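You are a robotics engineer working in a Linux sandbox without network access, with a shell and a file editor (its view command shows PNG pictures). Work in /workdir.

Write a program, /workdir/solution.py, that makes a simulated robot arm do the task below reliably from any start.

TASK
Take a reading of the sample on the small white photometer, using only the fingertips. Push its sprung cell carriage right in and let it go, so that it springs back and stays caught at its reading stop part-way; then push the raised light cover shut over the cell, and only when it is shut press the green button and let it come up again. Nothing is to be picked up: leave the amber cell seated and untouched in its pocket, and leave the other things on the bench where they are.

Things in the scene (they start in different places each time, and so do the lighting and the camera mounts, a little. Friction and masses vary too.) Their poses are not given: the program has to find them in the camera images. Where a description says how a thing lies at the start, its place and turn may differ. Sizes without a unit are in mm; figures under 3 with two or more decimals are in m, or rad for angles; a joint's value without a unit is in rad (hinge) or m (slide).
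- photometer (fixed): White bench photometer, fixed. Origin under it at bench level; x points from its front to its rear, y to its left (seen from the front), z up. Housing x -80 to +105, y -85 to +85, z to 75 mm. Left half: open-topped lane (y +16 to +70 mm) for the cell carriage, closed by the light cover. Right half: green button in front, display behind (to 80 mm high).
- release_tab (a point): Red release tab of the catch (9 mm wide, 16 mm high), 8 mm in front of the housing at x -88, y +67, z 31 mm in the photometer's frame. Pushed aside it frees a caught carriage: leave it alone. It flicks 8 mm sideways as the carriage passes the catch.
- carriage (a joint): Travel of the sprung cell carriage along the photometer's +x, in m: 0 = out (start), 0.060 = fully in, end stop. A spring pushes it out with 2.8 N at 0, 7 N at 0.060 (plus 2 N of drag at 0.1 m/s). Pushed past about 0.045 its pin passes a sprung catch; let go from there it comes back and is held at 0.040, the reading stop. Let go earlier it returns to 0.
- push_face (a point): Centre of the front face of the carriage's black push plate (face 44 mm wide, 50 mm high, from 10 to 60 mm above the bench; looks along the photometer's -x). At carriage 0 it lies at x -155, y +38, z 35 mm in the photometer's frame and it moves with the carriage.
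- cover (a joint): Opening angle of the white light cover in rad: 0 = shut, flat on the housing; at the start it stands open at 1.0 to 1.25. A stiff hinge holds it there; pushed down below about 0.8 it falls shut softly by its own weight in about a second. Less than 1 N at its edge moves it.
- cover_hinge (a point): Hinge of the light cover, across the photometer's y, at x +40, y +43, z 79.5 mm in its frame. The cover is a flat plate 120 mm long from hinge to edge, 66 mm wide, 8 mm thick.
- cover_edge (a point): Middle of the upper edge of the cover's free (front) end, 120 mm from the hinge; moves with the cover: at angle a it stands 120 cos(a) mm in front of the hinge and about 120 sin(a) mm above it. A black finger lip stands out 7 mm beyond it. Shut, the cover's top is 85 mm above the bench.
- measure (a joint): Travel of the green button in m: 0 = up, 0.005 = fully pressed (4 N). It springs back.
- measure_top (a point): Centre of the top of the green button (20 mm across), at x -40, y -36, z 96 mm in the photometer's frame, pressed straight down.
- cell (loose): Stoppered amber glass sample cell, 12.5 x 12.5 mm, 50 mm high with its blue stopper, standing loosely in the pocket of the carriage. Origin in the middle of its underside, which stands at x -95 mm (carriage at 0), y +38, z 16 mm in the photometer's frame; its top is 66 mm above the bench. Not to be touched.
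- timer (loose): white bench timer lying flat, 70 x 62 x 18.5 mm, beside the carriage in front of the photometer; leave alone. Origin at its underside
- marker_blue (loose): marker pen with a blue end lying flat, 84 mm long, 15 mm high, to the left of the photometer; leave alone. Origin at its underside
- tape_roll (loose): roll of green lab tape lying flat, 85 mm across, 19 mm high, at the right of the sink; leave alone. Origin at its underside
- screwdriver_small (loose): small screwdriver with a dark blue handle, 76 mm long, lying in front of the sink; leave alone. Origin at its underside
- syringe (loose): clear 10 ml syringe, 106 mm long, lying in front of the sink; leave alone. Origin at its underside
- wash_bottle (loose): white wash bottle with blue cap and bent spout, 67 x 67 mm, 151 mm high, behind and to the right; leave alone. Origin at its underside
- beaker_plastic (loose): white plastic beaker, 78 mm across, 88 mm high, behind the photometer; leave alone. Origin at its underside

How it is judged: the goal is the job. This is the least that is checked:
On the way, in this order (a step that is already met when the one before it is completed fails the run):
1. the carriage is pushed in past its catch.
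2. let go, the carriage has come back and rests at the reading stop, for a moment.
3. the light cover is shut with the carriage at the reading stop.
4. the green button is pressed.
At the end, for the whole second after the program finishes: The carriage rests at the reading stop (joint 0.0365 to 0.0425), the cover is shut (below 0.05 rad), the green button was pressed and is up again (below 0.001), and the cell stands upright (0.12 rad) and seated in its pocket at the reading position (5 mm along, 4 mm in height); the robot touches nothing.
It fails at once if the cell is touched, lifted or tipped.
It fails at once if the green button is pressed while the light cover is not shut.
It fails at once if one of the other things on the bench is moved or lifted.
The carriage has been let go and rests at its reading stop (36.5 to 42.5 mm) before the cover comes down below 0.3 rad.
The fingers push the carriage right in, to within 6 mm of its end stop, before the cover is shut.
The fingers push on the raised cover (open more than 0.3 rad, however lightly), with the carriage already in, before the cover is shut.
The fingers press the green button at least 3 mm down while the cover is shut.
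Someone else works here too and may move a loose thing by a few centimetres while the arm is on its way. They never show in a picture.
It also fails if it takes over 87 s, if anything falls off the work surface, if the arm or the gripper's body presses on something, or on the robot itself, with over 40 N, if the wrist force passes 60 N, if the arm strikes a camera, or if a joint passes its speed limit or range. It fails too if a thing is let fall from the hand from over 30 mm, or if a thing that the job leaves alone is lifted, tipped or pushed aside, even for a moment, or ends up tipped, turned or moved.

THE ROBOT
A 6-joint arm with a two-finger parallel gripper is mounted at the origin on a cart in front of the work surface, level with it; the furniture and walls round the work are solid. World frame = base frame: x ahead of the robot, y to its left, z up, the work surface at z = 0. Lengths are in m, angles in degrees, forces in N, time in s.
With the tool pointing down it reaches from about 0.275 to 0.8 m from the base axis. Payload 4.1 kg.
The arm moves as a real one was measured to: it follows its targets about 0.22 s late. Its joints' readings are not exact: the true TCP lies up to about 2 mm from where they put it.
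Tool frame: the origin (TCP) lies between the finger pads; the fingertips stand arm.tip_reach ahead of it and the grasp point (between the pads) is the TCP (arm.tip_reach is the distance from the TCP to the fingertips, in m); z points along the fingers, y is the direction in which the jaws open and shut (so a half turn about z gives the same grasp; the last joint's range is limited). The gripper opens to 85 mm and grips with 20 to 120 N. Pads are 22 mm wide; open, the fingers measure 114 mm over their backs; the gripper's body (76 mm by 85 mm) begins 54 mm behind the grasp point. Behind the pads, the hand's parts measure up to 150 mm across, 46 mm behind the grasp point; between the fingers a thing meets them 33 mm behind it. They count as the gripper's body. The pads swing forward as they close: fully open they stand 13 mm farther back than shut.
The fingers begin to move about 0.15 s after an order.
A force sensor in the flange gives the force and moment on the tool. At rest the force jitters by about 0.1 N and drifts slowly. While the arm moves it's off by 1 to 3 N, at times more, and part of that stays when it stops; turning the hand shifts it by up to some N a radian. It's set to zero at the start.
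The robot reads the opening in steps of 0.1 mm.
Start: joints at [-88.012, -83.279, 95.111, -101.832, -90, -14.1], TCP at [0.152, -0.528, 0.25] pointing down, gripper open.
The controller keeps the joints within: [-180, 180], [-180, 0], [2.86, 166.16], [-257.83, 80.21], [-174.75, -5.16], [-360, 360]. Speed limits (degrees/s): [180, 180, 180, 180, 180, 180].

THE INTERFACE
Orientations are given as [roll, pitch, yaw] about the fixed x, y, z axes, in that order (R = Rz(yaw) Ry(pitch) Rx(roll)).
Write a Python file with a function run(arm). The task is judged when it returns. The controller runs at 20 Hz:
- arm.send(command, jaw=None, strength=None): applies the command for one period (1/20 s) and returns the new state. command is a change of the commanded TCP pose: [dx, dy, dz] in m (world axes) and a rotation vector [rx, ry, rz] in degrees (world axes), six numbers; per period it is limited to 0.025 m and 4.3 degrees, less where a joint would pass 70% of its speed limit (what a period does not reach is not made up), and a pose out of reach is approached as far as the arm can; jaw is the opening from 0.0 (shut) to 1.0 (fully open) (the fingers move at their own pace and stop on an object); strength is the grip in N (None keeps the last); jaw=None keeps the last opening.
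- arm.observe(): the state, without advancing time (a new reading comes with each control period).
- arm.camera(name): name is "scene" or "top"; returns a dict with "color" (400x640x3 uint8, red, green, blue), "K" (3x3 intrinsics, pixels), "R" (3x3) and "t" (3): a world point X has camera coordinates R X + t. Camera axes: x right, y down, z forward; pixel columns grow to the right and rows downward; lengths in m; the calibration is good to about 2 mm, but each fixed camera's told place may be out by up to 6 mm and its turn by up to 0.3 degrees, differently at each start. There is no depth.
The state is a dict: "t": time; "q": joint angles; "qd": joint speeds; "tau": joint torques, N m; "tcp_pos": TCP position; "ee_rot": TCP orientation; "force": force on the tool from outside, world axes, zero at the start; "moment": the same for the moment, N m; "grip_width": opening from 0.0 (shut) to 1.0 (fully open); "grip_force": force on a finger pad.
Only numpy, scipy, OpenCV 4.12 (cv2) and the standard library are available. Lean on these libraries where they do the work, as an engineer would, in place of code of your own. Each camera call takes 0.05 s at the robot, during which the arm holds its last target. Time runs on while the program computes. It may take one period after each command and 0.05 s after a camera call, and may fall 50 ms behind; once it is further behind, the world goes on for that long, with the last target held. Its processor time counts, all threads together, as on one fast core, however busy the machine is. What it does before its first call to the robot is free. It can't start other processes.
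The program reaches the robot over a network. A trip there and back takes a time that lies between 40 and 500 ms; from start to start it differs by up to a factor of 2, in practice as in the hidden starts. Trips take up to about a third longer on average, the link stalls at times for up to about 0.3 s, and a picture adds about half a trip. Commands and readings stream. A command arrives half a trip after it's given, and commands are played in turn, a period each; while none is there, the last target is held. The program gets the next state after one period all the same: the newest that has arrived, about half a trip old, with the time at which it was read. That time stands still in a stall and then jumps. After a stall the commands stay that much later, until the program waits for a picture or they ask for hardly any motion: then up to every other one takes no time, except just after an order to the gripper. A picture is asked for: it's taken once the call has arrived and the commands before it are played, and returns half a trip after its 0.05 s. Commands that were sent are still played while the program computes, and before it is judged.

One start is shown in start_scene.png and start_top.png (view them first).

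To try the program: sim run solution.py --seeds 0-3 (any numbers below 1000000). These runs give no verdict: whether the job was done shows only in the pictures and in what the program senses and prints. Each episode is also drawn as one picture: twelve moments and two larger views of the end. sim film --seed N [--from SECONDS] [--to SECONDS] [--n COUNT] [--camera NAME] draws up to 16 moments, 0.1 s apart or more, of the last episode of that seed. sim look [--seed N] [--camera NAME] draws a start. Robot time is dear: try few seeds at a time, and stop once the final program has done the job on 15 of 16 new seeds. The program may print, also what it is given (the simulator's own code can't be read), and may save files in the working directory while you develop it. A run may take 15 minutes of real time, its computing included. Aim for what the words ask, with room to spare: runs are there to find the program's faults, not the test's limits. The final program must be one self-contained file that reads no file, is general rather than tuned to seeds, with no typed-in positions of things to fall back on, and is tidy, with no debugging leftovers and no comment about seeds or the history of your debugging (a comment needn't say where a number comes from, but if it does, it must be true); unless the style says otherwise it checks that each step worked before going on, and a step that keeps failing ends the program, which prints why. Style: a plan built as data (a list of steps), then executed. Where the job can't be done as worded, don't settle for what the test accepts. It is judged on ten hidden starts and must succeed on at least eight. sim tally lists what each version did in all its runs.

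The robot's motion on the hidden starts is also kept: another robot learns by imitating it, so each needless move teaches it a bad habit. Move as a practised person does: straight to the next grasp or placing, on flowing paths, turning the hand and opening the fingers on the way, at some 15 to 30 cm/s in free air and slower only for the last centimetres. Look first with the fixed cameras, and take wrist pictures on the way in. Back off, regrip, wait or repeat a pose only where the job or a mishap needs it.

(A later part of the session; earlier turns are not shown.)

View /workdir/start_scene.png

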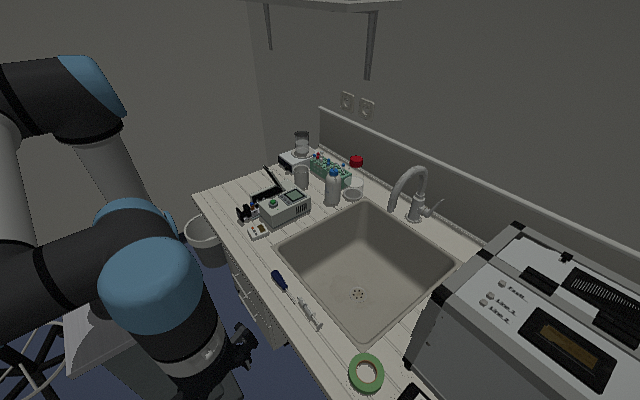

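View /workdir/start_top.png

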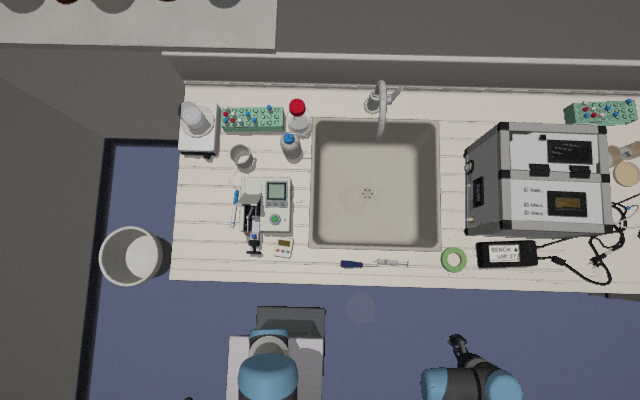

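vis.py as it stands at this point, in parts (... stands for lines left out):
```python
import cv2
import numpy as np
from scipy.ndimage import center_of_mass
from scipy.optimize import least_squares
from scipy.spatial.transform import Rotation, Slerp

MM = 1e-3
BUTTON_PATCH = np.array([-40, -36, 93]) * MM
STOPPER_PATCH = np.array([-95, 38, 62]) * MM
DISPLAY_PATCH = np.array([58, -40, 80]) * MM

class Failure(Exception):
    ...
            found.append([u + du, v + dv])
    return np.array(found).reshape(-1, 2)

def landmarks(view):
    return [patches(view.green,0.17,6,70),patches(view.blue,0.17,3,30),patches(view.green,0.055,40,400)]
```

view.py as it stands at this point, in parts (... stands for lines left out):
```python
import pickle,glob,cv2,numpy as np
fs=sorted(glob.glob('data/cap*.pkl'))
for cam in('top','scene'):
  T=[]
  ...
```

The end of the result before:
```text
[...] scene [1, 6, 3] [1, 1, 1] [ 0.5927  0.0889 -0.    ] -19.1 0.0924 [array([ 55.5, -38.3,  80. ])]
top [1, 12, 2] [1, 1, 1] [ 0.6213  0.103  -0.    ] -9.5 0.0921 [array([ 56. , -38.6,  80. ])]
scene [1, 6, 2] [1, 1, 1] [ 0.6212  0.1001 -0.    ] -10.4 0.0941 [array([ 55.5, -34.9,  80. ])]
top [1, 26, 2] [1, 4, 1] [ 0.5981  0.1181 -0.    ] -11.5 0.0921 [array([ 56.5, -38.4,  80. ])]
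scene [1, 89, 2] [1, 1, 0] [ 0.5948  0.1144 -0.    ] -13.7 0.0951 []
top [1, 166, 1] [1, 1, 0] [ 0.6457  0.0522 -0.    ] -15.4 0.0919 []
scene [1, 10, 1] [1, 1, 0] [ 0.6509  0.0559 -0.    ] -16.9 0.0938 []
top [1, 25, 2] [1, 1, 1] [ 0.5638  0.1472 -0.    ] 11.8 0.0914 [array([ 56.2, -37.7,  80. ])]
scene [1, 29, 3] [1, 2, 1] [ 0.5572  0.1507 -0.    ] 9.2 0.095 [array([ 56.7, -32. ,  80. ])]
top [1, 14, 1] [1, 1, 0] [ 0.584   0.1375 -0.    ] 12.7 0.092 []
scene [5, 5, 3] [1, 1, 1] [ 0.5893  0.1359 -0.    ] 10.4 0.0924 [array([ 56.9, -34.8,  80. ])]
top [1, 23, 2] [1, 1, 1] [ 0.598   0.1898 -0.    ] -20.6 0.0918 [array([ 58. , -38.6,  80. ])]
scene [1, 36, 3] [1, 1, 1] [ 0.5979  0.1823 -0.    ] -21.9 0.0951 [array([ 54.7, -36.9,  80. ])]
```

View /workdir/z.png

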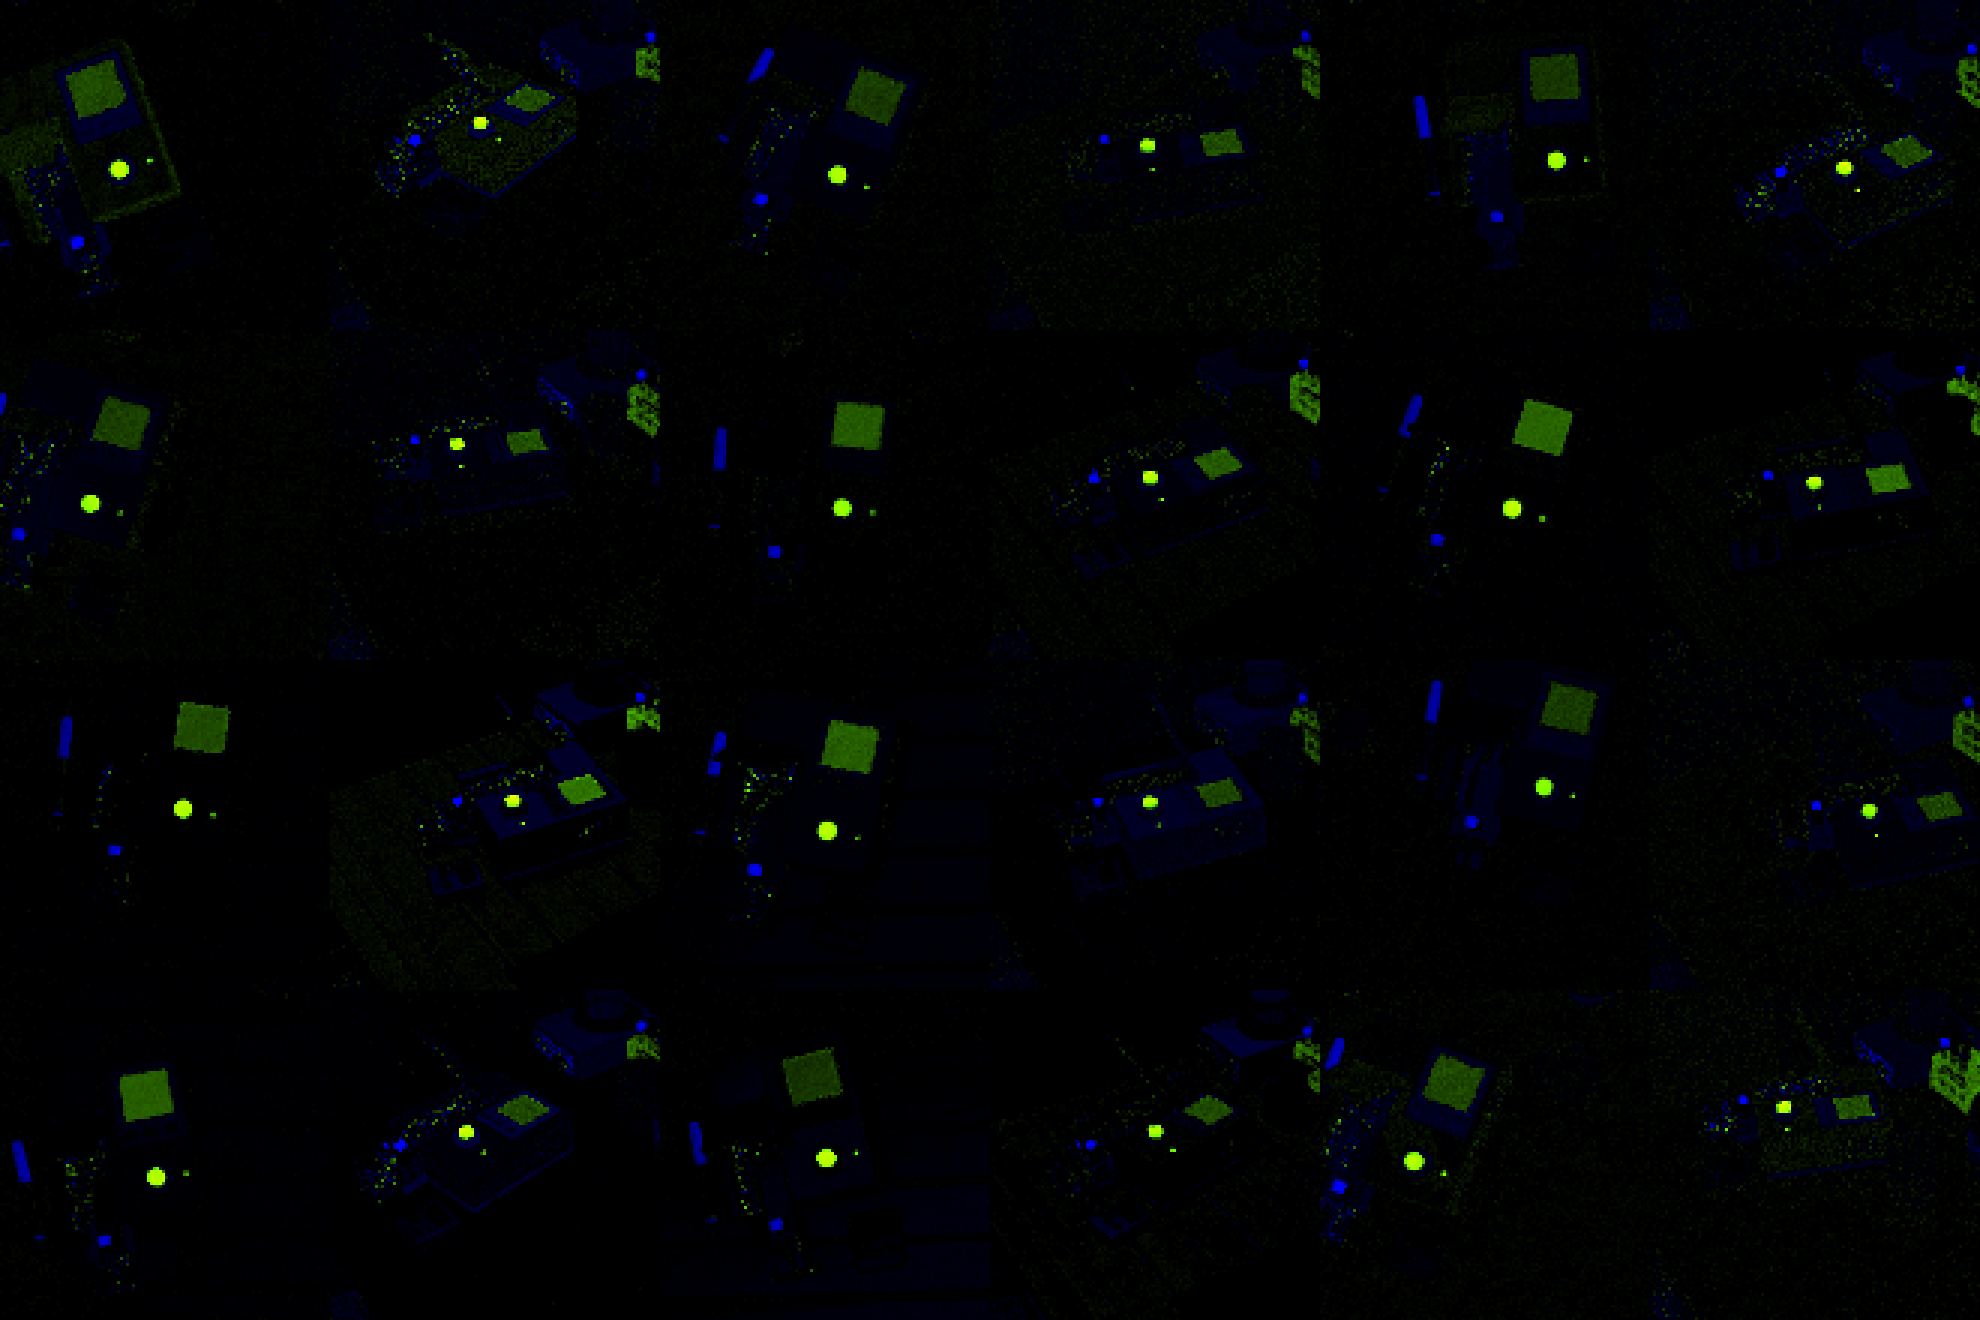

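```bash
cd /workdir; python3 - <<'E'
s=open('vis.py').read()
s=s[:s.index('def landmarks')]
s=s.replace("[-95, 38, 62]","[-95, 38, 63]").replace("[58, -40, 80]","[56, -38, 80]").replace("0.15)","0.25)")
s=s.replace("from scipy.ndimage import center_of_mass","from scipy.interpolate import BSpline\nfrom scipy.ndimage import center_of_mass, map_coordinates")
s+='''
def sample(image, pixels):
    return map_coordinates(image, pixels.T[::-1], order=1, mode="nearest")

def nearest(pixels, target, within):
    distance = np.linalg.norm(pixels - target, axis=1)
    return pixels[distance.argmin()] if len(pixels) and distance.min() < within else None

def grid(centre, half_sizes, n=5):
    axes = [np.linspace(-h, h, n if h else 1) for h in half_sizes]
    return centre + np.stack(np.meshgrid(*axes), axis=-1).reshape(-1, 3)

def buttons(view): return patches(view.green, 0.14, 6, 70)
def stoppers(view): return patches(view.blue, 0.14, 3, 30)
def display_green(view, frame, shift=0):
    return np.median(sample(view.green, view.project(frame.to_world(grid(DISPLAY_PATCH, [.015,.015,0])))+shift))

def rough_frame(top):
    span = (STOPPER_PATCH - BUTTON_PATCH)[:2]
    blues = [top.at_height(p, STOPPER_PATCH[2])[:2] for p in stoppers(top)]
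    found = []
    for pixel in buttons(top):
        button = top.at_height(pixel, BUTTON_PATCH[2])[:2]
        for blue in blues:
            seen = blue - button
            misfit = abs(np.linalg.norm(seen) - np.linalg.norm(span))
            if misfit < 6 * MM:
                yaw = np.arctan2(seen[1], seen[0]) - np.arctan2(span[1], span[0])
                frame = Frame(*(button - Frame(0, 0, yaw).to_world(BUTTON_PATCH)[:2]), yaw)
                green = display_green(top, frame)
                if green > 0.02:
                    found.append((green - 5*misfit, frame))
    return max(found, key=lambda f: f[0])[1] if found else None

def landmarks(view, frame):
    expected = view.project(frame.to_world(LANDMARKS))
    button = nearest(buttons(view), expected[0], 8)
    if button is None: return []
    shift = button - expected[0]
    stopper = nearest(stoppers(view), expected[1] + shift, 2.5)
    level = display_green(view, frame, shift)
    display = nearest(patches(np.minimum(view.green, level), 0.55 * level, 40, 400), expected[2] + shift, 2.5)
    return [(p, q) for p, q in zip(LANDMARKS, (button, stopper, display)) if q is not None]
LANDMARKS=np.array([BUTTON_PATCH,STOPPER_PATCH,DISPLAY_PATCH])
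def locate(views, verbose=False):
    rough = rough_frame(views[0])
    marks = [landmarks(v, rough) for v in views]
    def residuals(p):
        frame, out = Frame(*p[:3]), []
        for view, seen, shift in zip(views, marks, p[3:].reshape(-1, 2)):
            out.append(shift / (4 * MM * view.px_per_m(rough.origin)))
            out += [(view.project(frame.to_world(point)) + shift - pixel) / 0.3 for point, pixel in seen]
        return np.concatenate(out)
    fit = least_squares(residuals, [*rough.origin[:2], rough.rot.as_rotvec()[2], 0, 0, 0, 0], x_scale="jac")
    if verbose: print([len(m) for m in marks], fit.x.round(4), fit.fun.round(1))
    return Frame(*fit.x[:3]), fit.x[3:].reshape(-1,2)
'''
open('vis.py','w').write(s)
E
cat > t2.py <<'E'
from vis import *
import pickle,glob,time
np.set_printoptions(suppress=True,linewidth=200)
for f in sorted(glob.glob('data/cap*.pkl')):
  d=pickle.load(open(f,'rb'));t=time.time()
  locate([View(d[c][0]) for c in('top','scene')],True)
print(time.time()-t)
E
python3 t2.py
cp vis.py probe.py; cat >> probe.py <<'E'
import pickle,time
def run(arm):
    s=arm.observe()
    fr,sh=locate([View(arm.camera(c)) for c in('top','scene')],True)
    log=[];pics=[]
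    st=dict(R=Rotation.from_euler('xyz',s['ee_rot'],degrees=True),p=s['tcp_pos'].copy(),s=s,tag='')
    def ori(t): return fr.rot*Rotation.from_euler('xyz',[180,-t,0],degrees=True)
    def send(p,R):
        s=arm.send([*(p-st['p']),*(R*st['R'].inv()).as_rotvec(degrees=True)],jaw=0.0,strength=60)
        st.update(p=p,R=R,s=s)
        Rm=Rotation.from_euler('xyz',s['ee_rot'],degrees=True)
        log.append([s['t'],*fr.to_local(p+R.apply([0,0,.019]))*1e3,*fr.to_local(s['tcp_pos']+Rm.apply([0,0,.019]))*1e3,*fr.rot.inv().apply(s['force']),s['grip_width']])
    def go(l,t,T,smooth=True,stop=None):
        R1=ori(t);p1=fr.to_world(np.array(l)*MM)-R1.apply([0,0,.019]);p0=st['p'];sl=Slerp([0,1],Rotation.concatenate([st['R'],R1]));n=int(T*20)
        for i in range(1,n+1):
            u=i/n
            if smooth:u=u*u*(3-2*u)
            send(p0+(p1-p0)*u,sl(u))
            if stop and stop():break
    def hold(T):
        for _ in range(int(T*20)):send(st['p'],st['R'])
    def pic(): pics.append([arm.camera(c) for c in('top','scene')])
    go([-200,38,80],15,3.5);go([-190,38,35],15,.8)
    f0=log[-1][7]
    go([-120,38,35],15,70/40,False)
    go([-96,38,35],15,24/3,False,lambda:log[-1][7]<f0-13);hold(1)
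    go([-145,38,35],15,1.2);go([-90,43,225],5,1.3);go([45,43,225],0,.9);go([45,43,180],0,.5);pic()
    go([-5,43,175],0,.7,False);go([-40,43,145],0,.7,False);go([-40,43,160],0,.3);pic();hold(1);pic()
    go([-40,-36,125],0,.8);pic();go([-40,-36,103],0,.8);hold(.5);f0=log[-1][9]
    go([-40,-36,86],0,17/3,False,lambda:log[-1][9]>f0+9);hold(1);go([-40,-36,140],0,1);hold(.5);pic()
    pickle.dump(dict(log=np.array(log),pics=pics,fr=(*fr.origin[:2],fr.rot.as_rotvec()[2]),sh=sh),open('/workdir/data/probe_%d.pkl'%time.time_ns(),'wb'))
E
sim run probe.py --seeds 0-1; python3 -c "import matplotlib"; ls pics
```

```text
[3, 3] [ 0.5831  0.1882  0.3369 -0.725   1.0837  1.0008  0.3414] [-0.6  0.9 -0.1  0.   0.1 -0.4  0.2  0.1  1.1  0.4 -0.5 -0.8 -0.1  0.8  0.2 -0.1]
[3, 3] [ 0.5951  0.1001 -0.3721  0.2897 -0.474  -0.5232 -0.3646] [ 0.3 -0.4 -0.1  0.   0.  -0.2  0.1  0.3 -0.6 -0.4 -0.   0.4  0.6  0.7 -0.4 -0.9]
[3, 3] [ 0.598   0.0564  0.0624  0.4377 -0.2339 -0.4069  0.1453] [ 0.4 -0.2  0.3  0.3 -0.2 -0.2 -0.2 -0.1 -0.4  0.2  0.1 -0.1 -0.8  0.2  0.8 -0.1]
[3, 3] [ 0.5954  0.2013 -0.3163  0.327  -1.2427 -0.9828  0.1433] [ 0.3 -1.1 -0.5  0.1  0.5 -0.1 -0.1  0.4 -1.1  0.2 -0.  -0.7  0.3  0.5  0.1  0.1]
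[3, 3] [ 0.5877  0.1102 -0.0992  0.6246  0.1664 -0.1926 -0.8226] [ 0.6  0.1 -0.2 -0.1 -0.2 -0.4  0.2  0.4 -0.2 -0.9  0.1 -0.2 -0.2  0.9  0.1 -0.4]
[3, 3] [ 0.5926  0.0884 -0.3253  0.1875 -0.0009 -0.0835 -0.0121] [ 0.2 -0.   0.3  0.2 -0.6  0.1  0.3 -0.2 -0.1 -0.   0.1  0.3 -0.3 -0.   0.2 -0.3]
[3, 3] [ 0.6212  0.1024 -0.1677  0.0021 -0.0299 -0.0522  0.1284] [ 0.  -0.   0.5  0.  -0.2 -0.  -0.3  0.  -0.1  0.1 -0.4 -0.1  0.1  0.   0.3  0. ]
[3, 3] [ 0.5964  0.1175 -0.2066 -0.0296 -0.5799 -0.3341  0.3067] [-0.  -0.5  0.2  0.1 -0.2 -0.5  0.1  0.5 -0.4  0.3  0.1 -0.2  0.2  1.  -0.2 -0.9]
[3, 3] [ 0.6473  0.0529 -0.2726  0.3484  0.4798  0.205  -0.758 ] [ 0.3  0.4  0.  -0.  -0.3 -0.1  0.2  0.   0.2 -0.8  0.2  0.1 -0.3  0.5 -0.  -0.3]
[3, 3] [ 0.5593  0.1494  0.206   0.763  -1.3793 -1.3222 -0.2223] [ 0.7 -1.2  0.2  0.  -0.5  0.3  0.2 -0.  -1.4 -0.2 -0.1 -0.5  0.7  0.8 -0.2 -0.2]
[3, 3] [ 0.5866  0.1374  0.2146  0.1619  0.7116  0.3672 -0.1515] [ 0.1  0.6  0.4 -0.  -0.3 -0.3 -0.2  0.1  0.4 -0.2  0.2 -0.1 -0.9  0.5  0.5 -0.3]
[3, 3] [ 0.5983  0.1879 -0.3621 -0.4173  0.0644  0.2256  0.4564] [-0.4  0.1  0.4 -0.  -0.3 -0.2 -0.1  0.2  0.3  0.5 -0.3 -0.4  0.1  0.5  0.1 -0.3]
0.056162357330322266
seed 0: ran (35.33 s)
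  peaks (forces smoothed over 0.04 s; joint_speed as a share of its limit): {'wrist_N': 40.15, 'joint_speed': 0.37}
  printed:
    [3, 3] [ 0.5952  0.1003 -0.3715  0.3246 -0.4687 -0.5344 -0.3219] [ 0.3 -0.4 -0.2 -0.  -0.1 -0.2  0.2  0.3 -0.6 -0.3 -0.1  0.2  0.4  0.8
     -0.1 -0.9]
seed 1: ran (33.78 s)
  peaks (forces smoothed over 0.04 s; joint_speed as a share of its limit): {'wrist_N': 40.87, 'joint_speed': 0.32}
  printed:
    [3, 3] [ 0.5833  0.1882  0.3355 -0.6815  1.0977  0.9767  0.3857] [-0.6  1.  -0.   0.1  0.2 -0.6  0.   0.2  1.1  0.4 -0.5 -0.8 -0.2  0.7
      0.4 -0.1]
seed 0 drawn, picture: /workdir/pics/film_14_0.png
seed 1 drawn, picture: /workdir/pics/film_14_1.png
2 run
film_14_0.png
film_14_1.png
Traceback (most recent call last):
  File "<string>", line 1, in <module>
    import matplotlib
ModuleNotFoundError: No module named 'matplotlib'
```

View /workdir/pics/film_14_0.png

```bash
cd /workdir; cat > t3.py <<'E'
from vis import *
import pickle,glob,time
np.set_printoptions(suppress=True,linewidth=200,precision=2,threshold=100000)
T=[]
for f in sorted(glob.glob('data/probe*.pkl')):
  d=pickle.load(open(f,'rb'));L=d['log']
  print(f);idx=list(range(60,125,2))+list(range(125,330,5))+list(range(len(L)-170,len(L)-20,4))
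  for i in idx: print(i,L[i,:10])
  fr=Frame(*d['fr'])
  for k in (0,1):
   row=[]
   for P in d['pics']:
    c=P[k];p=View(c).project(fr.to_world(np.array([-.03,0,.09]))).astype(int)
    row.append(cv2.resize(c['color'][p[1]-48:p[1]+48,p[0]-48:p[0]+48,::-1],None,fx=4,fy=4,interpolation=cv2.INTER_CUBIC))
   T.append(np.hstack(row))
cv2.imwrite('z.png',np.vstack(T))
E
python3 t3.py
```

View /workdir/z.png

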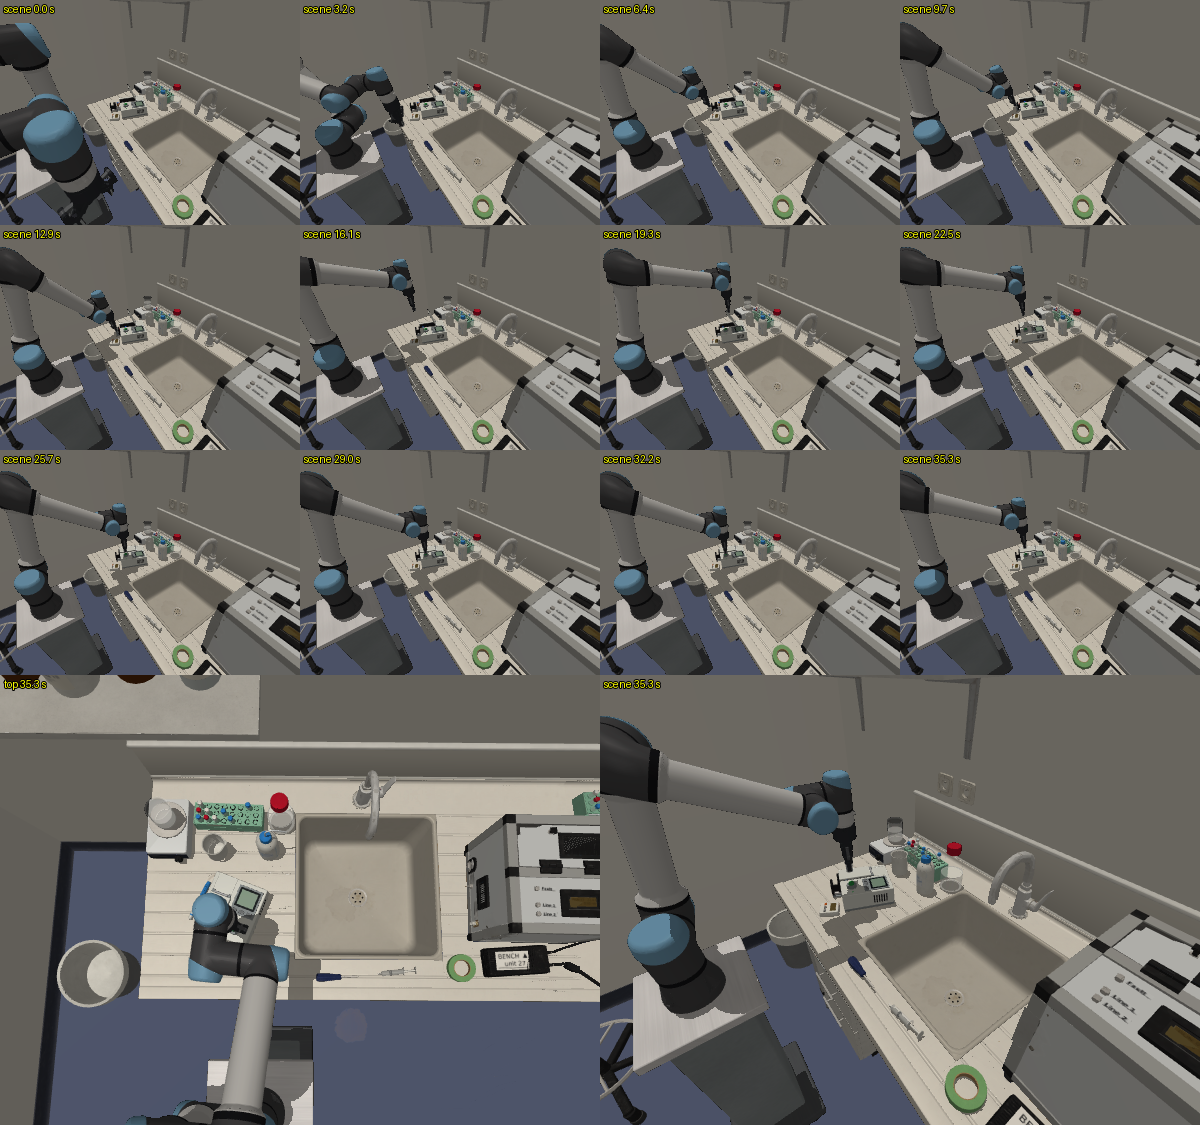

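```text
data/probe_1799222730920818454.pkl
60 [   3.64 -220.03   11.85   86.84 -269.97  -56.26  104.5     4.97    7.25   -0.98]
62 [   3.73 -212.37   21.85   84.23 -258.67  -41.21  100.64    5.56    9.08   -0.2 ]
64 [   3.83 -206.44   29.59   82.2  -246.19  -24.52   96.36    4.11    8.16    0.36]
66 [   3.94 -202.36   34.91   80.81 -233.26   -7.16   91.88    1.96    8.92   -1.33]
68 [   4.03 -200.27   37.65   80.09 -224.46    4.7    88.79    3.98   11.37    0.52]
70 [   4.14 -199.89   38.     79.49 -215.73   16.5    85.69    4.31   10.52    2.23]
72 [   4.23 -199.08   38.     75.85 -209.88   24.46   83.59    3.8     9.01    0.75]
74 [   4.34 -197.68   38.     69.56 -204.92   31.26   81.77    3.02    9.96    1.63]
76 [   4.44 -195.93   38.     61.7  -202.2    34.94   80.68    3.03    9.21    1.88]
78 [   4.52 -194.07   38.     53.3  -200.96   36.39   79.61    3.62    9.53    1.91]
80 [   4.64 -192.32   38.     45.44 -199.28   37.44   75.71    3.59    9.2     2.71]
82 [   4.74 -190.92   38.     39.15 -197.82   37.75   70.32    4.16    9.88    2.14]
84 [   4.83 -190.11   38.     35.51 -196.33   37.85   64.      3.38   10.01    2.7 ]
86 [   4.92 -188.     38.     35.   -194.73   37.89   57.04    2.71   10.02    0.99]
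88 [   5.04 -184.     38.     35.   -192.83   37.93   48.36    2.97   10.78    2.17]
90 [   5.13 -180.     38.     35.   -191.61   37.94   42.68    4.2     9.94    2.23]
92 [   5.24 -176.     38.     35.   -190.38   37.99   38.27    3.44   10.97    1.11]
94 [   5.33 -172.     38.     35.   -188.27   38.     36.49    2.52   10.3     1.77]
96 [   5.42 -168.     38.     35.   -185.65   37.99   35.73    2.87    9.41    1.38]
98 [   5.53 -164.     38.     35.   -181.42   37.98   35.28    3.69   10.04    1.98]
100 [   5.63 -160.     38.     35.   -177.56   37.98   35.13    2.96   10.31    1.86]
102 [   5.74 -156.     38.     35.   -173.29   37.98   35.06    2.74   10.38    1.98]
104 [   5.84 -152.     38.     35.   -169.3    37.98   35.05    3.03    9.88    1.74]
106 [   5.94 -148.     38.     35.   -165.31   37.98   35.04    2.54   10.3     1.46]
108 [   6.04 -144.     38.     35.   -161.49   38.     34.93   -1.      9.5     4.83]
110 [   6.13 -140.     38.     35.   -157.84   38.02   34.93   -1.15   10.74    4.  ]
112 [   6.24 -136.     38.     35.   -153.52   38.02   34.93   -1.9    11.17    5.41]
114 [   6.34 -132.     38.     35.   -149.55   38.05   34.91   -2.97   10.82    4.1 ]
116 [   6.42 -128.     38.     35.   -146.55   38.05   34.91   -2.13   11.17    5.4 ]
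118 [   6.53 -124.     38.     35.   -141.89   38.07   34.91   -2.02   10.87    5.11]
120 [   6.63 -120.     38.     35.   -137.92   38.08   34.9    -3.51   10.6     6.71]
122 [   6.74 -119.7    38.     35.   -133.6    38.09   34.9    -5.2    10.04    6.78]
124 [   6.84 -119.4    38.     35.   -129.59   38.11   34.9    -3.17   12.12    4.61]
125 [   6.89 -119.25   38.     35.   -127.55   38.11   34.93   -0.72   10.54    4.08]
130 [   7.14 -118.5    38.     35.   -121.     38.04   34.93   -3.6    10.45    6.65]
135 [   7.38 -117.75   38.     35.   -119.4    38.05   34.94   -4.02   10.05    6.86]
140 [   7.63 -117.     38.     35.   -118.55   38.05   34.95   -3.67   10.5     6.56]
145 [   7.89 -116.25   38.     35.   -117.77   38.05   34.94   -3.31   10.11    6.77]
150 [   8.13 -115.5    38.     35.   -117.04   38.05   34.94   -3.14   10.23    7.23]
155 [   8.38 -114.75   38.     35.   -116.3    38.06   34.94   -3.59   10.26    7.44]
160 [   8.63 -114.     38.     35.   -115.55   38.06   34.94   -3.92   10.8     7.28]
165 [   8.89 -113.25   38.     35.   -114.77   38.06   34.94   -4.08   10.51    7.22]
170 [   9.14 -112.5    38.     35.   -114.03   38.06   34.94   -3.83   10.44    7.19]
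175 [   9.39 -111.75   38.     35.   -113.28   38.07   34.94   -4.08   10.83    6.86]
180 [   9.63 -111.     38.     35.   -112.55   38.06   34.94   -3.74   10.77    7.13]
185 [   9.88 -110.25   38.     35.   -111.83   38.07   34.95   -4.23   10.87    7.33]
190 [  10.14 -109.5    38.     35.   -111.03   38.07   34.94   -4.02   10.21    7.34]
195 [  10.39 -108.75   38.     35.   -110.28   38.07   34.94   -3.96   10.33    7.02]
200 [  10.63 -108.     38.     35.   -109.56   38.07   34.95   -3.52   10.6     6.78]
205 [  10.88 -107.25   38.     35.   -108.82   38.08   34.94   -3.19   10.27    7.2 ]
210 [  11.13 -106.5    38.     35.   -108.07   38.08   34.94   -3.48   10.76    6.81]
215 [  11.39 -105.75   38.     35.   -107.3    38.08   34.94   -3.43   10.25    6.83]
220 [  11.64 -105.     38.     35.   -106.55   38.09   34.94   -3.83   10.15    7.  ]
225 [  11.89 -104.25   38.     35.   -105.8    38.09   34.94   -4.07   10.21    6.95]
230 [  12.13 -103.5    38.     35.   -105.07   38.09   34.94   -4.34   10.06    7.02]
235 [  12.39 -102.9    38.     35.   -104.63   38.12   34.8   -13.85   10.27   13.85]
240 [  12.64 -102.9    38.     35.   -104.31   38.15   34.66  -25.24   11.35   22.47]
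245 [  12.89 -102.9    38.     35.   -104.19   38.18   34.61  -29.83   11.4    25.59]
250 [  13.14 -102.9    38.     35.   -104.17   38.19   34.6   -30.42   11.54   26.25]
255 [  13.39 -103.11   38.     35.   -104.17   38.2    34.6   -30.4    11.71   26.09]
260 [  13.63 -109.48   38.     35.   -104.17   38.2    34.6   -30.49   11.51   26.01]
265 [  13.89 -121.32   38.     35.   -105.26   38.08   34.98   -3.35   10.41    5.54]
270 [  14.14 -134.09   38.     35.   -113.17   38.05   34.94   -1.4    10.64    5.67]
275 [  14.37 -143.19   38.     35.   -123.89   38.02   34.95   -1.38   10.55    4.76]
280 [  14.64 -144.07   38.08   38.2  -136.6    37.98   35.03    3.67   10.46    2.48]
285 [  14.88 -135.18   38.89   68.86 -143.26   38.     35.15    3.64   10.26    1.65]
290 [  15.13 -120.65   40.21  118.99 -141.53   38.28   46.01    2.72    9.42    0.76]
295 [  15.39 -105.2    41.62  172.41 -130.16   39.01   82.59    3.95    9.39    1.44]
300 [  15.64  -93.5    42.68  212.88 -114.95   40.21  133.17    2.66    9.87   -0.36]
305 [  15.89  -88.8    43.    225.   -100.81   41.59  183.08    3.97    9.86   -0.68]
310 [ 16.14 -55.    43.   224.99 -92.09  42.62 215.68   3.44   9.63   0.36]
315 [ 16.39  -0.37  43.   224.98 -79.32  42.94 224.17   4.11  10.43   0.44]
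320 [ 16.64  40.37  43.   225.   -38.48  42.77 225.76   4.37   9.07   0.93]
325 [ 16.89  45.    43.   215.28  11.84  42.7  225.83   5.68   9.22   0.35]
396 [ 22.52 -40.   -11.   136.07 -39.92  36.75 157.27   4.65  10.33   1.15]
400 [ 22.73 -40.   -32.61 126.5  -39.77  16.93 148.47   5.25   8.75   1.02]
404 [ 23.64 -40.   -36.   124.05 -40.   -35.93 125.03   5.14  10.43   0.27]
408 [ 23.84 -40.   -36.   118.04 -40.   -35.99 124.98   5.31  10.11   0.24]
412 [ 24.04 -40.   -36.   109.96 -39.96 -36.01 123.28   5.38  10.36   0.  ]
416 [ 24.23 -40.   -36.   103.95 -39.96 -36.01 118.04   4.84  10.33   0.69]
420 [ 24.44 -40.   -36.   103.   -39.99 -36.   110.47   4.84   9.95   0.48]
424 [ 24.63 -40.   -36.   103.   -40.03 -36.   105.21   5.27   9.88  -0.3 ]
428 [ 24.84 -40.   -36.   103.   -40.02 -35.99 103.36   4.77   9.96   0.65]
432 [ 25.03 -40.   -36.   102.4  -40.01 -36.   103.06   5.29   9.76   0.44]
436 [ 25.23 -40.   -36.   101.8  -40.   -36.   102.91   5.18   9.97   0.67]
440 [ 25.44 -40.   -36.   101.19 -40.   -36.   102.42   5.09   9.93   0.7 ]
444 [ 25.64 -40.   -36.   100.59 -40.   -36.   101.84   5.33   9.74   0.3 ]
448 [ 25.83 -40.   -36.    99.99 -40.   -36.   101.26   5.59  10.08   0.71]
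452 [ 26.04 -40.   -36.    99.39 -40.   -36.   100.64   5.56   9.52   0.4 ]
456 [ 26.24 -40.   -36.    98.79 -40.   -36.   100.04   5.51   9.86  -0.13]
460 [ 26.43 -40.   -36.    98.19 -40.   -36.    99.46   5.07   9.39  -0.17]
464 [ 26.64 -40.   -36.    97.58 -40.01 -36.    98.83   5.12   9.64   0.3 ]
468 [ 26.84 -40.   -36.    96.98 -40.   -35.99  98.23   4.69   9.58   0.52]
472 [ 27.04 -40.   -36.    96.38 -40.   -36.    97.63   5.06   9.83   0.42]
476 [ 27.24 -40.   -36.    95.78 -40.01 -36.    97.02   5.03   9.67   0.39]
480 [ 27.44 -40.   -36.    95.18 -39.99 -36.    96.5    4.24  10.21   1.26]
484 [ 27.64 -40.   -36.    94.58 -39.99 -36.01  95.91   4.27   9.91   1.39]
488 [ 27.84 -40.   -36.    93.97 -39.98 -36.    95.34   4.1   10.25   2.38]
492 [ 28.02 -40.   -36.    93.37 -39.98 -36.01  94.8    4.23  10.42   2.57]
496 [ 28.24 -40.   -36.    92.77 -39.98 -36.    94.16   4.36  10.01   2.68]
500 [ 28.43 -40.   -36.    92.17 -39.97 -36.01  93.61   3.65   9.53   2.86]
504 [ 28.63 -40.   -36.    91.57 -39.97 -36.01  93.04   3.53   9.81   3.24]
508 [ 28.82 -40.   -36.    90.96 -39.96 -36.01  92.48   3.59  10.02   3.42]
512 [ 29.04 -40.   -36.    90.36 -39.95 -36.02  91.89   2.87  10.7    6.04]
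516 [ 29.24 -40.   -36.    89.91 -39.88 -36.03  91.68  -0.7   11.97  12.89]
520 [ 29.43 -40.   -36.    89.91 -39.82 -36.05  91.49  -4.39  12.57  19.8 ]
524 [ 29.64 -40.   -36.    89.91 -39.78 -36.06  91.38  -6.8   13.06  24.31]
528 [ 29.84 -40.   -36.    89.91 -39.77 -36.06  91.36  -7.38  12.91  25.  ]
532 [ 30.04 -40.   -36.    89.91 -39.76 -36.06  91.36  -7.21  13.03  25.16]
536 [ 30.23 -40.   -36.    90.27 -39.77 -36.06  91.35  -7.37  13.2   25.15]
540 [ 30.43 -40.   -36.    97.74 -39.77 -36.06  91.35  -7.31  12.95  25.13]
544 [ 30.64 -40.   -36.   111.21 -39.93 -36.    91.88   0.65  11.14   6.8 ]
data/probe_1799222733650055239.pkl
60 [   3.82 -199.27    2.33   86.84 -194.97 -106.52  108.19   -4.46   -3.71   -2.26]
62 [   3.92 -199.55   15.97   84.22 -195.8   -78.86  102.94   -8.11   -4.43   -3.  ]
64 [   4.03 -199.76   26.53   82.2  -196.55  -55.35   98.43   -8.06   -3.64   -2.2 ]
66 [   4.12 -199.91   33.79   80.81 -197.26  -34.03   94.3    -6.12   -6.94   -3.06]
68 [   4.22 -199.99   37.52   80.09 -197.91  -15.15   90.6    -5.98   -6.44   -1.86]
70 [   4.32 -199.89   38.     79.49 -198.46   -0.18   87.65   -7.76   -5.12   -2.77]
72 [   4.42 -199.08   38.     75.85 -199.     14.39   84.75   -8.08   -5.5    -2.86]
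74 [   4.49 -197.68   38.     69.56 -199.28   21.54   83.31   -7.32   -4.84   -2.91]
76 [   4.62 -195.93   38.     61.7  -199.69   31.     81.4    -8.06   -6.11   -2.79]
78 [   4.72 -194.07   38.     53.3  -199.78   34.93   80.3    -7.56   -5.98   -2.05]
80 [   4.83 -192.32   38.     45.44 -199.38   36.85   77.94   -7.49   -5.84   -2.93]
82 [   4.92 -190.92   38.     39.15 -198.43   37.56   73.7    -7.48   -5.18   -2.14]
84 [   5.03 -190.11   38.     35.51 -197.1    37.9    67.58   -7.37   -5.9    -2.34]
86 [   5.12 -188.     38.     35.   -195.49   38.01   60.23   -8.73   -6.55   -3.19]
88 [   5.22 -184.     38.     35.   -193.79   38.05   52.58   -6.19   -6.14   -2.17]
90 [   5.31 -180.     38.     35.   -192.48   38.07   46.7    -6.39   -5.92   -3.96]
92 [   5.42 -176.     38.     35.   -191.16   37.99   40.27   -7.78   -6.21   -2.99]
94 [   5.53 -172.     38.     35.   -189.56   37.97   37.29   -7.52   -6.35   -2.27]
96 [   5.62 -168.     38.     35.   -186.75   38.01   36.     -8.41   -5.62   -2.94]
98 [   5.72 -164.     38.     35.   -183.58   38.02   35.45   -6.74   -6.35   -2.59]
100 [   5.82 -160.     38.     35.   -179.82   38.02   35.18   -8.03   -5.71   -2.71]
102 [   5.92 -156.     38.     35.   -175.6    38.02   35.07   -7.14   -5.92   -2.08]
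104 [   6.02 -152.     38.     35.   -171.96   38.02   35.04   -8.33   -5.19   -2.71]
106 [   6.12 -148.     38.     35.   -167.64   38.03   35.02   -8.04   -5.54   -3.15]
108 [   6.22 -144.     38.     35.   -163.86   38.05   34.93  -11.71   -7.6    -0.35]
110 [   6.3  -140.     38.     35.   -160.89   38.06   34.93  -12.61   -6.8    -0.16]
112 [   6.42 -136.     38.     35.   -155.93   38.07   34.93  -13.27   -6.79   -0.24]
114 [   6.52 -132.     38.     35.   -152.28   38.07   34.92  -13.26   -7.32   -0.25]
116 [   6.6  -128.     38.     35.   -148.96   38.07   34.91  -12.97   -7.07    0.26]
118 [   6.71 -124.     38.     35.   -144.64   38.08   34.91  -12.51   -5.65    0.7 ]
120 [   6.82 -120.     38.     35.   -140.38   38.09   34.88  -14.28   -6.9     0.87]
122 [   6.91 -119.7    38.     35.   -136.74   38.1    34.88  -15.74   -6.62    2.36]
124 [   7.03 -119.4    38.     35.   -132.05   38.1    34.9   -13.83   -7.6     0.81]
125 [   7.06 -119.25   38.     35.   -130.71   38.1    34.91  -14.71   -6.82    1.54]
130 [   7.33 -118.5    38.     35.   -121.96   38.1    34.9   -13.56   -6.57    0.93]
135 [   7.58 -117.75   38.     35.   -119.77   38.1    34.92  -13.61   -5.88    0.89]
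140 [   7.83 -117.     38.     35.   -118.86   38.11   34.92  -13.66   -5.69    0.77]
145 [   8.07 -116.25   38.     35.   -118.12   38.11   34.92  -13.87   -5.73    1.26]
150 [   8.32 -115.5    38.     35.   -117.36   38.11   34.92  -14.02   -6.8     1.88]
155 [   8.57 -114.75   38.     35.   -116.61   38.11   34.92  -14.23   -6.36    1.45]
160 [   8.82 -114.     38.     35.   -115.88   38.11   34.92  -14.62   -6.18    1.15]
165 [   9.07 -113.25   38.     35.   -115.14   38.1    34.91  -14.76   -7.16    1.45]
170 [   9.32 -112.5    38.     35.   -114.36   38.12   34.92  -14.62   -6.5     1.94]
175 [   9.57 -111.75   38.     35.   -113.62   38.11   34.92  -14.5    -6.7     1.43]
180 [   9.82 -111.     38.     35.   -112.87   38.11   34.92  -14.12   -7.07    1.61]
185 [  10.07 -110.25   38.     35.   -112.15   38.12   34.91  -14.64   -7.09    1.94]
190 [  10.31 -109.5    38.     35.   -111.43   38.12   34.91  -14.28   -7.11    1.83]
195 [  10.54 -108.75   38.     35.   -110.73   38.12   34.92  -14.6    -6.46    1.93]
200 [  10.82 -108.     38.     35.   -109.91   38.12   34.92  -14.87   -6.7     2.22]
205 [  11.07 -107.25   38.     35.   -109.16   38.12   34.92  -14.83   -6.23    1.63]
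210 [  11.32 -106.5    38.     35.   -108.39   38.13   34.92  -15.67   -7.02    1.22]
215 [  11.57 -105.75   38.     35.   -107.64   38.12   34.92  -15.3    -6.45    1.44]
220 [  11.81 -105.     38.     35.   -106.94   38.13   34.92  -15.02   -6.44    1.57]
225 [  12.07 -104.25   38.     35.   -106.17   38.13   34.91  -14.38   -6.51    1.26]
230 [  12.32 -103.5    38.     35.   -105.52   38.15   34.87  -18.7    -6.47    3.68]
235 [  12.57 -103.35   38.     35.   -105.23   38.22   34.76  -26.7    -8.07    9.52]
240 [  12.82 -103.35   38.     35.   -104.99   38.29   34.67  -33.96   -9.53   14.41]
245 [  13.07 -103.35   38.     35.   -104.93   38.29   34.65  -35.27  -10.29   15.4 ]
250 [  13.32 -103.35   38.     35.   -104.93   38.28   34.65  -35.59  -10.61   15.6 ]
255 [  13.57 -106.44   38.     35.   -104.92   38.29   34.65  -35.51  -10.6    15.61]
260 [  13.82 -116.53   38.     35.   -105.06   38.32   34.68  -33.21   -9.96   14.15]
265 [  14.07 -129.33   38.     35.   -107.76   38.12   34.91  -13.8    -5.48    1.36]
270 [  14.32 -140.33   38.     35.   -117.35   38.09   34.91  -12.44   -6.32    0.48]
275 [  14.57 -145.     38.     35.   -129.31   38.05   35.02   -7.13   -6.51   -2.62]
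280 [  14.81 -139.68   38.48   53.35 -139.43   38.03   35.01   -7.07   -5.27   -1.71]
285 [  15.05 -126.84   39.65   97.64 -143.86   37.99   36.08   -7.66   -6.56   -2.45]
290 [  15.32 -111.19   41.07  151.68 -138.49   38.69   56.37   -8.93   -6.08   -3.96]
295 [  15.57  -97.43   42.32  199.28 -125.03   40.29  100.37   -7.55   -7.39   -2.15]
300 [  15.82  -90.24   42.98  224.18 -110.15   41.76  150.81   -7.62   -5.6    -1.85]
305 [ 16.06 -72.96  43.   224.99 -97.58  42.72 195.47  -6.65  -5.73  -1.15]
310 [ 16.32 -22.5   43.   224.98 -90.    43.04 220.71  -8.73  -6.    -0.69]
315 [ 16.57  27.96  43.   224.99 -68.64  43.26 224.8   -9.67  -5.72  -0.97]
320 [ 16.82  45.    43.   223.74 -22.41  43.51 225.53  -8.3   -5.2    0.39]
325 [ 17.07  45.    43.   195.84  23.86  43.33 225.37  -7.21  -6.99  -0.03]
398 [ 23.48 -40.   -35.11 125.39 -39.78  19.79 149.74  -8.11  -4.56   0.33]
402 [ 24.75 -40.   -36.   122.97 -40.   -36.   125.    -7.78  -5.66   0.26]
406 [ 24.95 -40.   -36.   116.05 -40.   -36.01 125.    -7.55  -5.66   0.15]
410 [ 25.14 -40.   -36.   108.1  -39.97 -36.   124.01  -7.8   -5.86   0.27]
414 [ 25.35 -40.   -36.   103.25 -39.96 -36.   118.91  -8.99  -5.89   0.06]
418 [ 25.55 -40.   -36.   103.   -39.98 -36.   111.59  -7.92  -6.29   0.03]
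422 [ 25.75 -40.   -36.   103.   -40.02 -36.01 105.58  -8.7   -5.73   1.27]
426 [ 25.93 -40.   -36.   102.85 -40.02 -36.01 103.54  -8.06  -5.94   0.54]
430 [ 26.15 -40.   -36.   102.25 -40.   -36.01 103.08  -7.96  -5.96   0.8 ]
434 [ 26.34 -40.   -36.   101.65 -40.   -36.01 102.96  -8.01  -6.08   0.51]
438 [ 26.54 -40.   -36.   101.04 -40.   -36.01 102.52  -8.22  -5.96   0.59]
442 [ 26.75 -40.   -36.   100.44 -40.   -36.01 101.92  -8.04  -6.52   0.08]
446 [ 26.92 -40.   -36.    99.84 -40.   -36.01 101.42  -8.15  -6.43  -0.  ]
450 [ 27.15 -40.   -36.    99.24 -40.   -36.01 100.72  -7.71  -6.08  -0.06]
454 [ 27.35 -40.   -36.    98.64 -40.   -36.01 100.37  -7.68  -5.73  -0.39]
458 [ 27.54 -40.   -36.    98.04 -40.   -36.01 100.    -7.74  -5.47   0.13]
462 [ 27.73 -40.   -36.    97.43 -40.   -36.01  99.48  -8.2   -5.67  -0.12]
466 [ 27.95 -40.   -36.    96.83 -40.   -36.01  98.83  -8.47  -6.07   0.31]
470 [ 28.14 -40.   -36.    96.23 -40.   -36.01  98.26  -8.48  -5.4   -0.02]
474 [ 28.35 -40.   -36.    95.63 -40.   -36.01  97.64  -8.27  -5.74   0.12]
478 [ 28.42 -40.   -36.    95.03 -40.   -36.01  97.44  -8.54  -5.68   0.55]
482 [ 28.73 -40.   -36.    94.42 -39.99 -36.    96.54  -8.45  -5.28   1.15]
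486 [ 28.95 -40.   -36.    93.82 -39.98 -36.    95.98  -8.77  -5.5    1.81]
490 [ 29.12 -40.   -36.    93.22 -39.98 -36.    95.53  -8.72  -5.87   2.22]
494 [ 29.34 -40.   -36.    92.62 -39.97 -36.    94.92  -9.11  -5.94   2.48]
498 [ 29.54 -40.   -36.    92.02 -39.98 -35.99  94.33  -9.67  -5.92   2.27]
502 [ 29.74 -40.   -36.    91.42 -39.97 -36.    93.75  -9.1   -5.7    2.48]
506 [ 29.95 -40.   -36.    90.81 -39.97 -36.    93.13  -9.91  -5.84   2.9 ]
510 [ 30.15 -40.   -36.    90.21 -39.96 -35.99  92.55  -9.82  -6.25   3.88]
514 [ 30.33 -40.   -36.    89.61 -39.96 -35.99  92.02  -9.76  -6.2    4.13]
518 [ 30.55 -40.   -36.    89.16 -39.9  -35.96  91.69 -13.16  -7.77  12.  ]
522 [ 30.75 -40.   -36.    89.16 -39.83 -35.93  91.49 -17.37  -8.7   19.88]
526 [ 30.93 -40.   -36.    89.16 -39.78 -35.9   91.3  -20.54 -10.17  27.01]
530 [ 31.14 -40.   -36.    89.16 -39.72 -35.88  91.11 -23.98 -11.47  34.06]
534 [ 31.34 -40.   -36.    89.16 -39.7  -35.86  91.06 -24.93 -12.01  35.83]
538 [ 31.55 -40.   -36.    89.53 -39.7  -35.87  91.06 -24.91 -12.06  36.14]
542 [ 31.73 -40.   -36.    97.1  -39.7  -35.87  91.05 -24.88 -11.86  36.25]
546 [ 31.82 -40.   -36.   110.78 -39.7  -35.87  91.05 -24.91 -11.97  36.25]
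```

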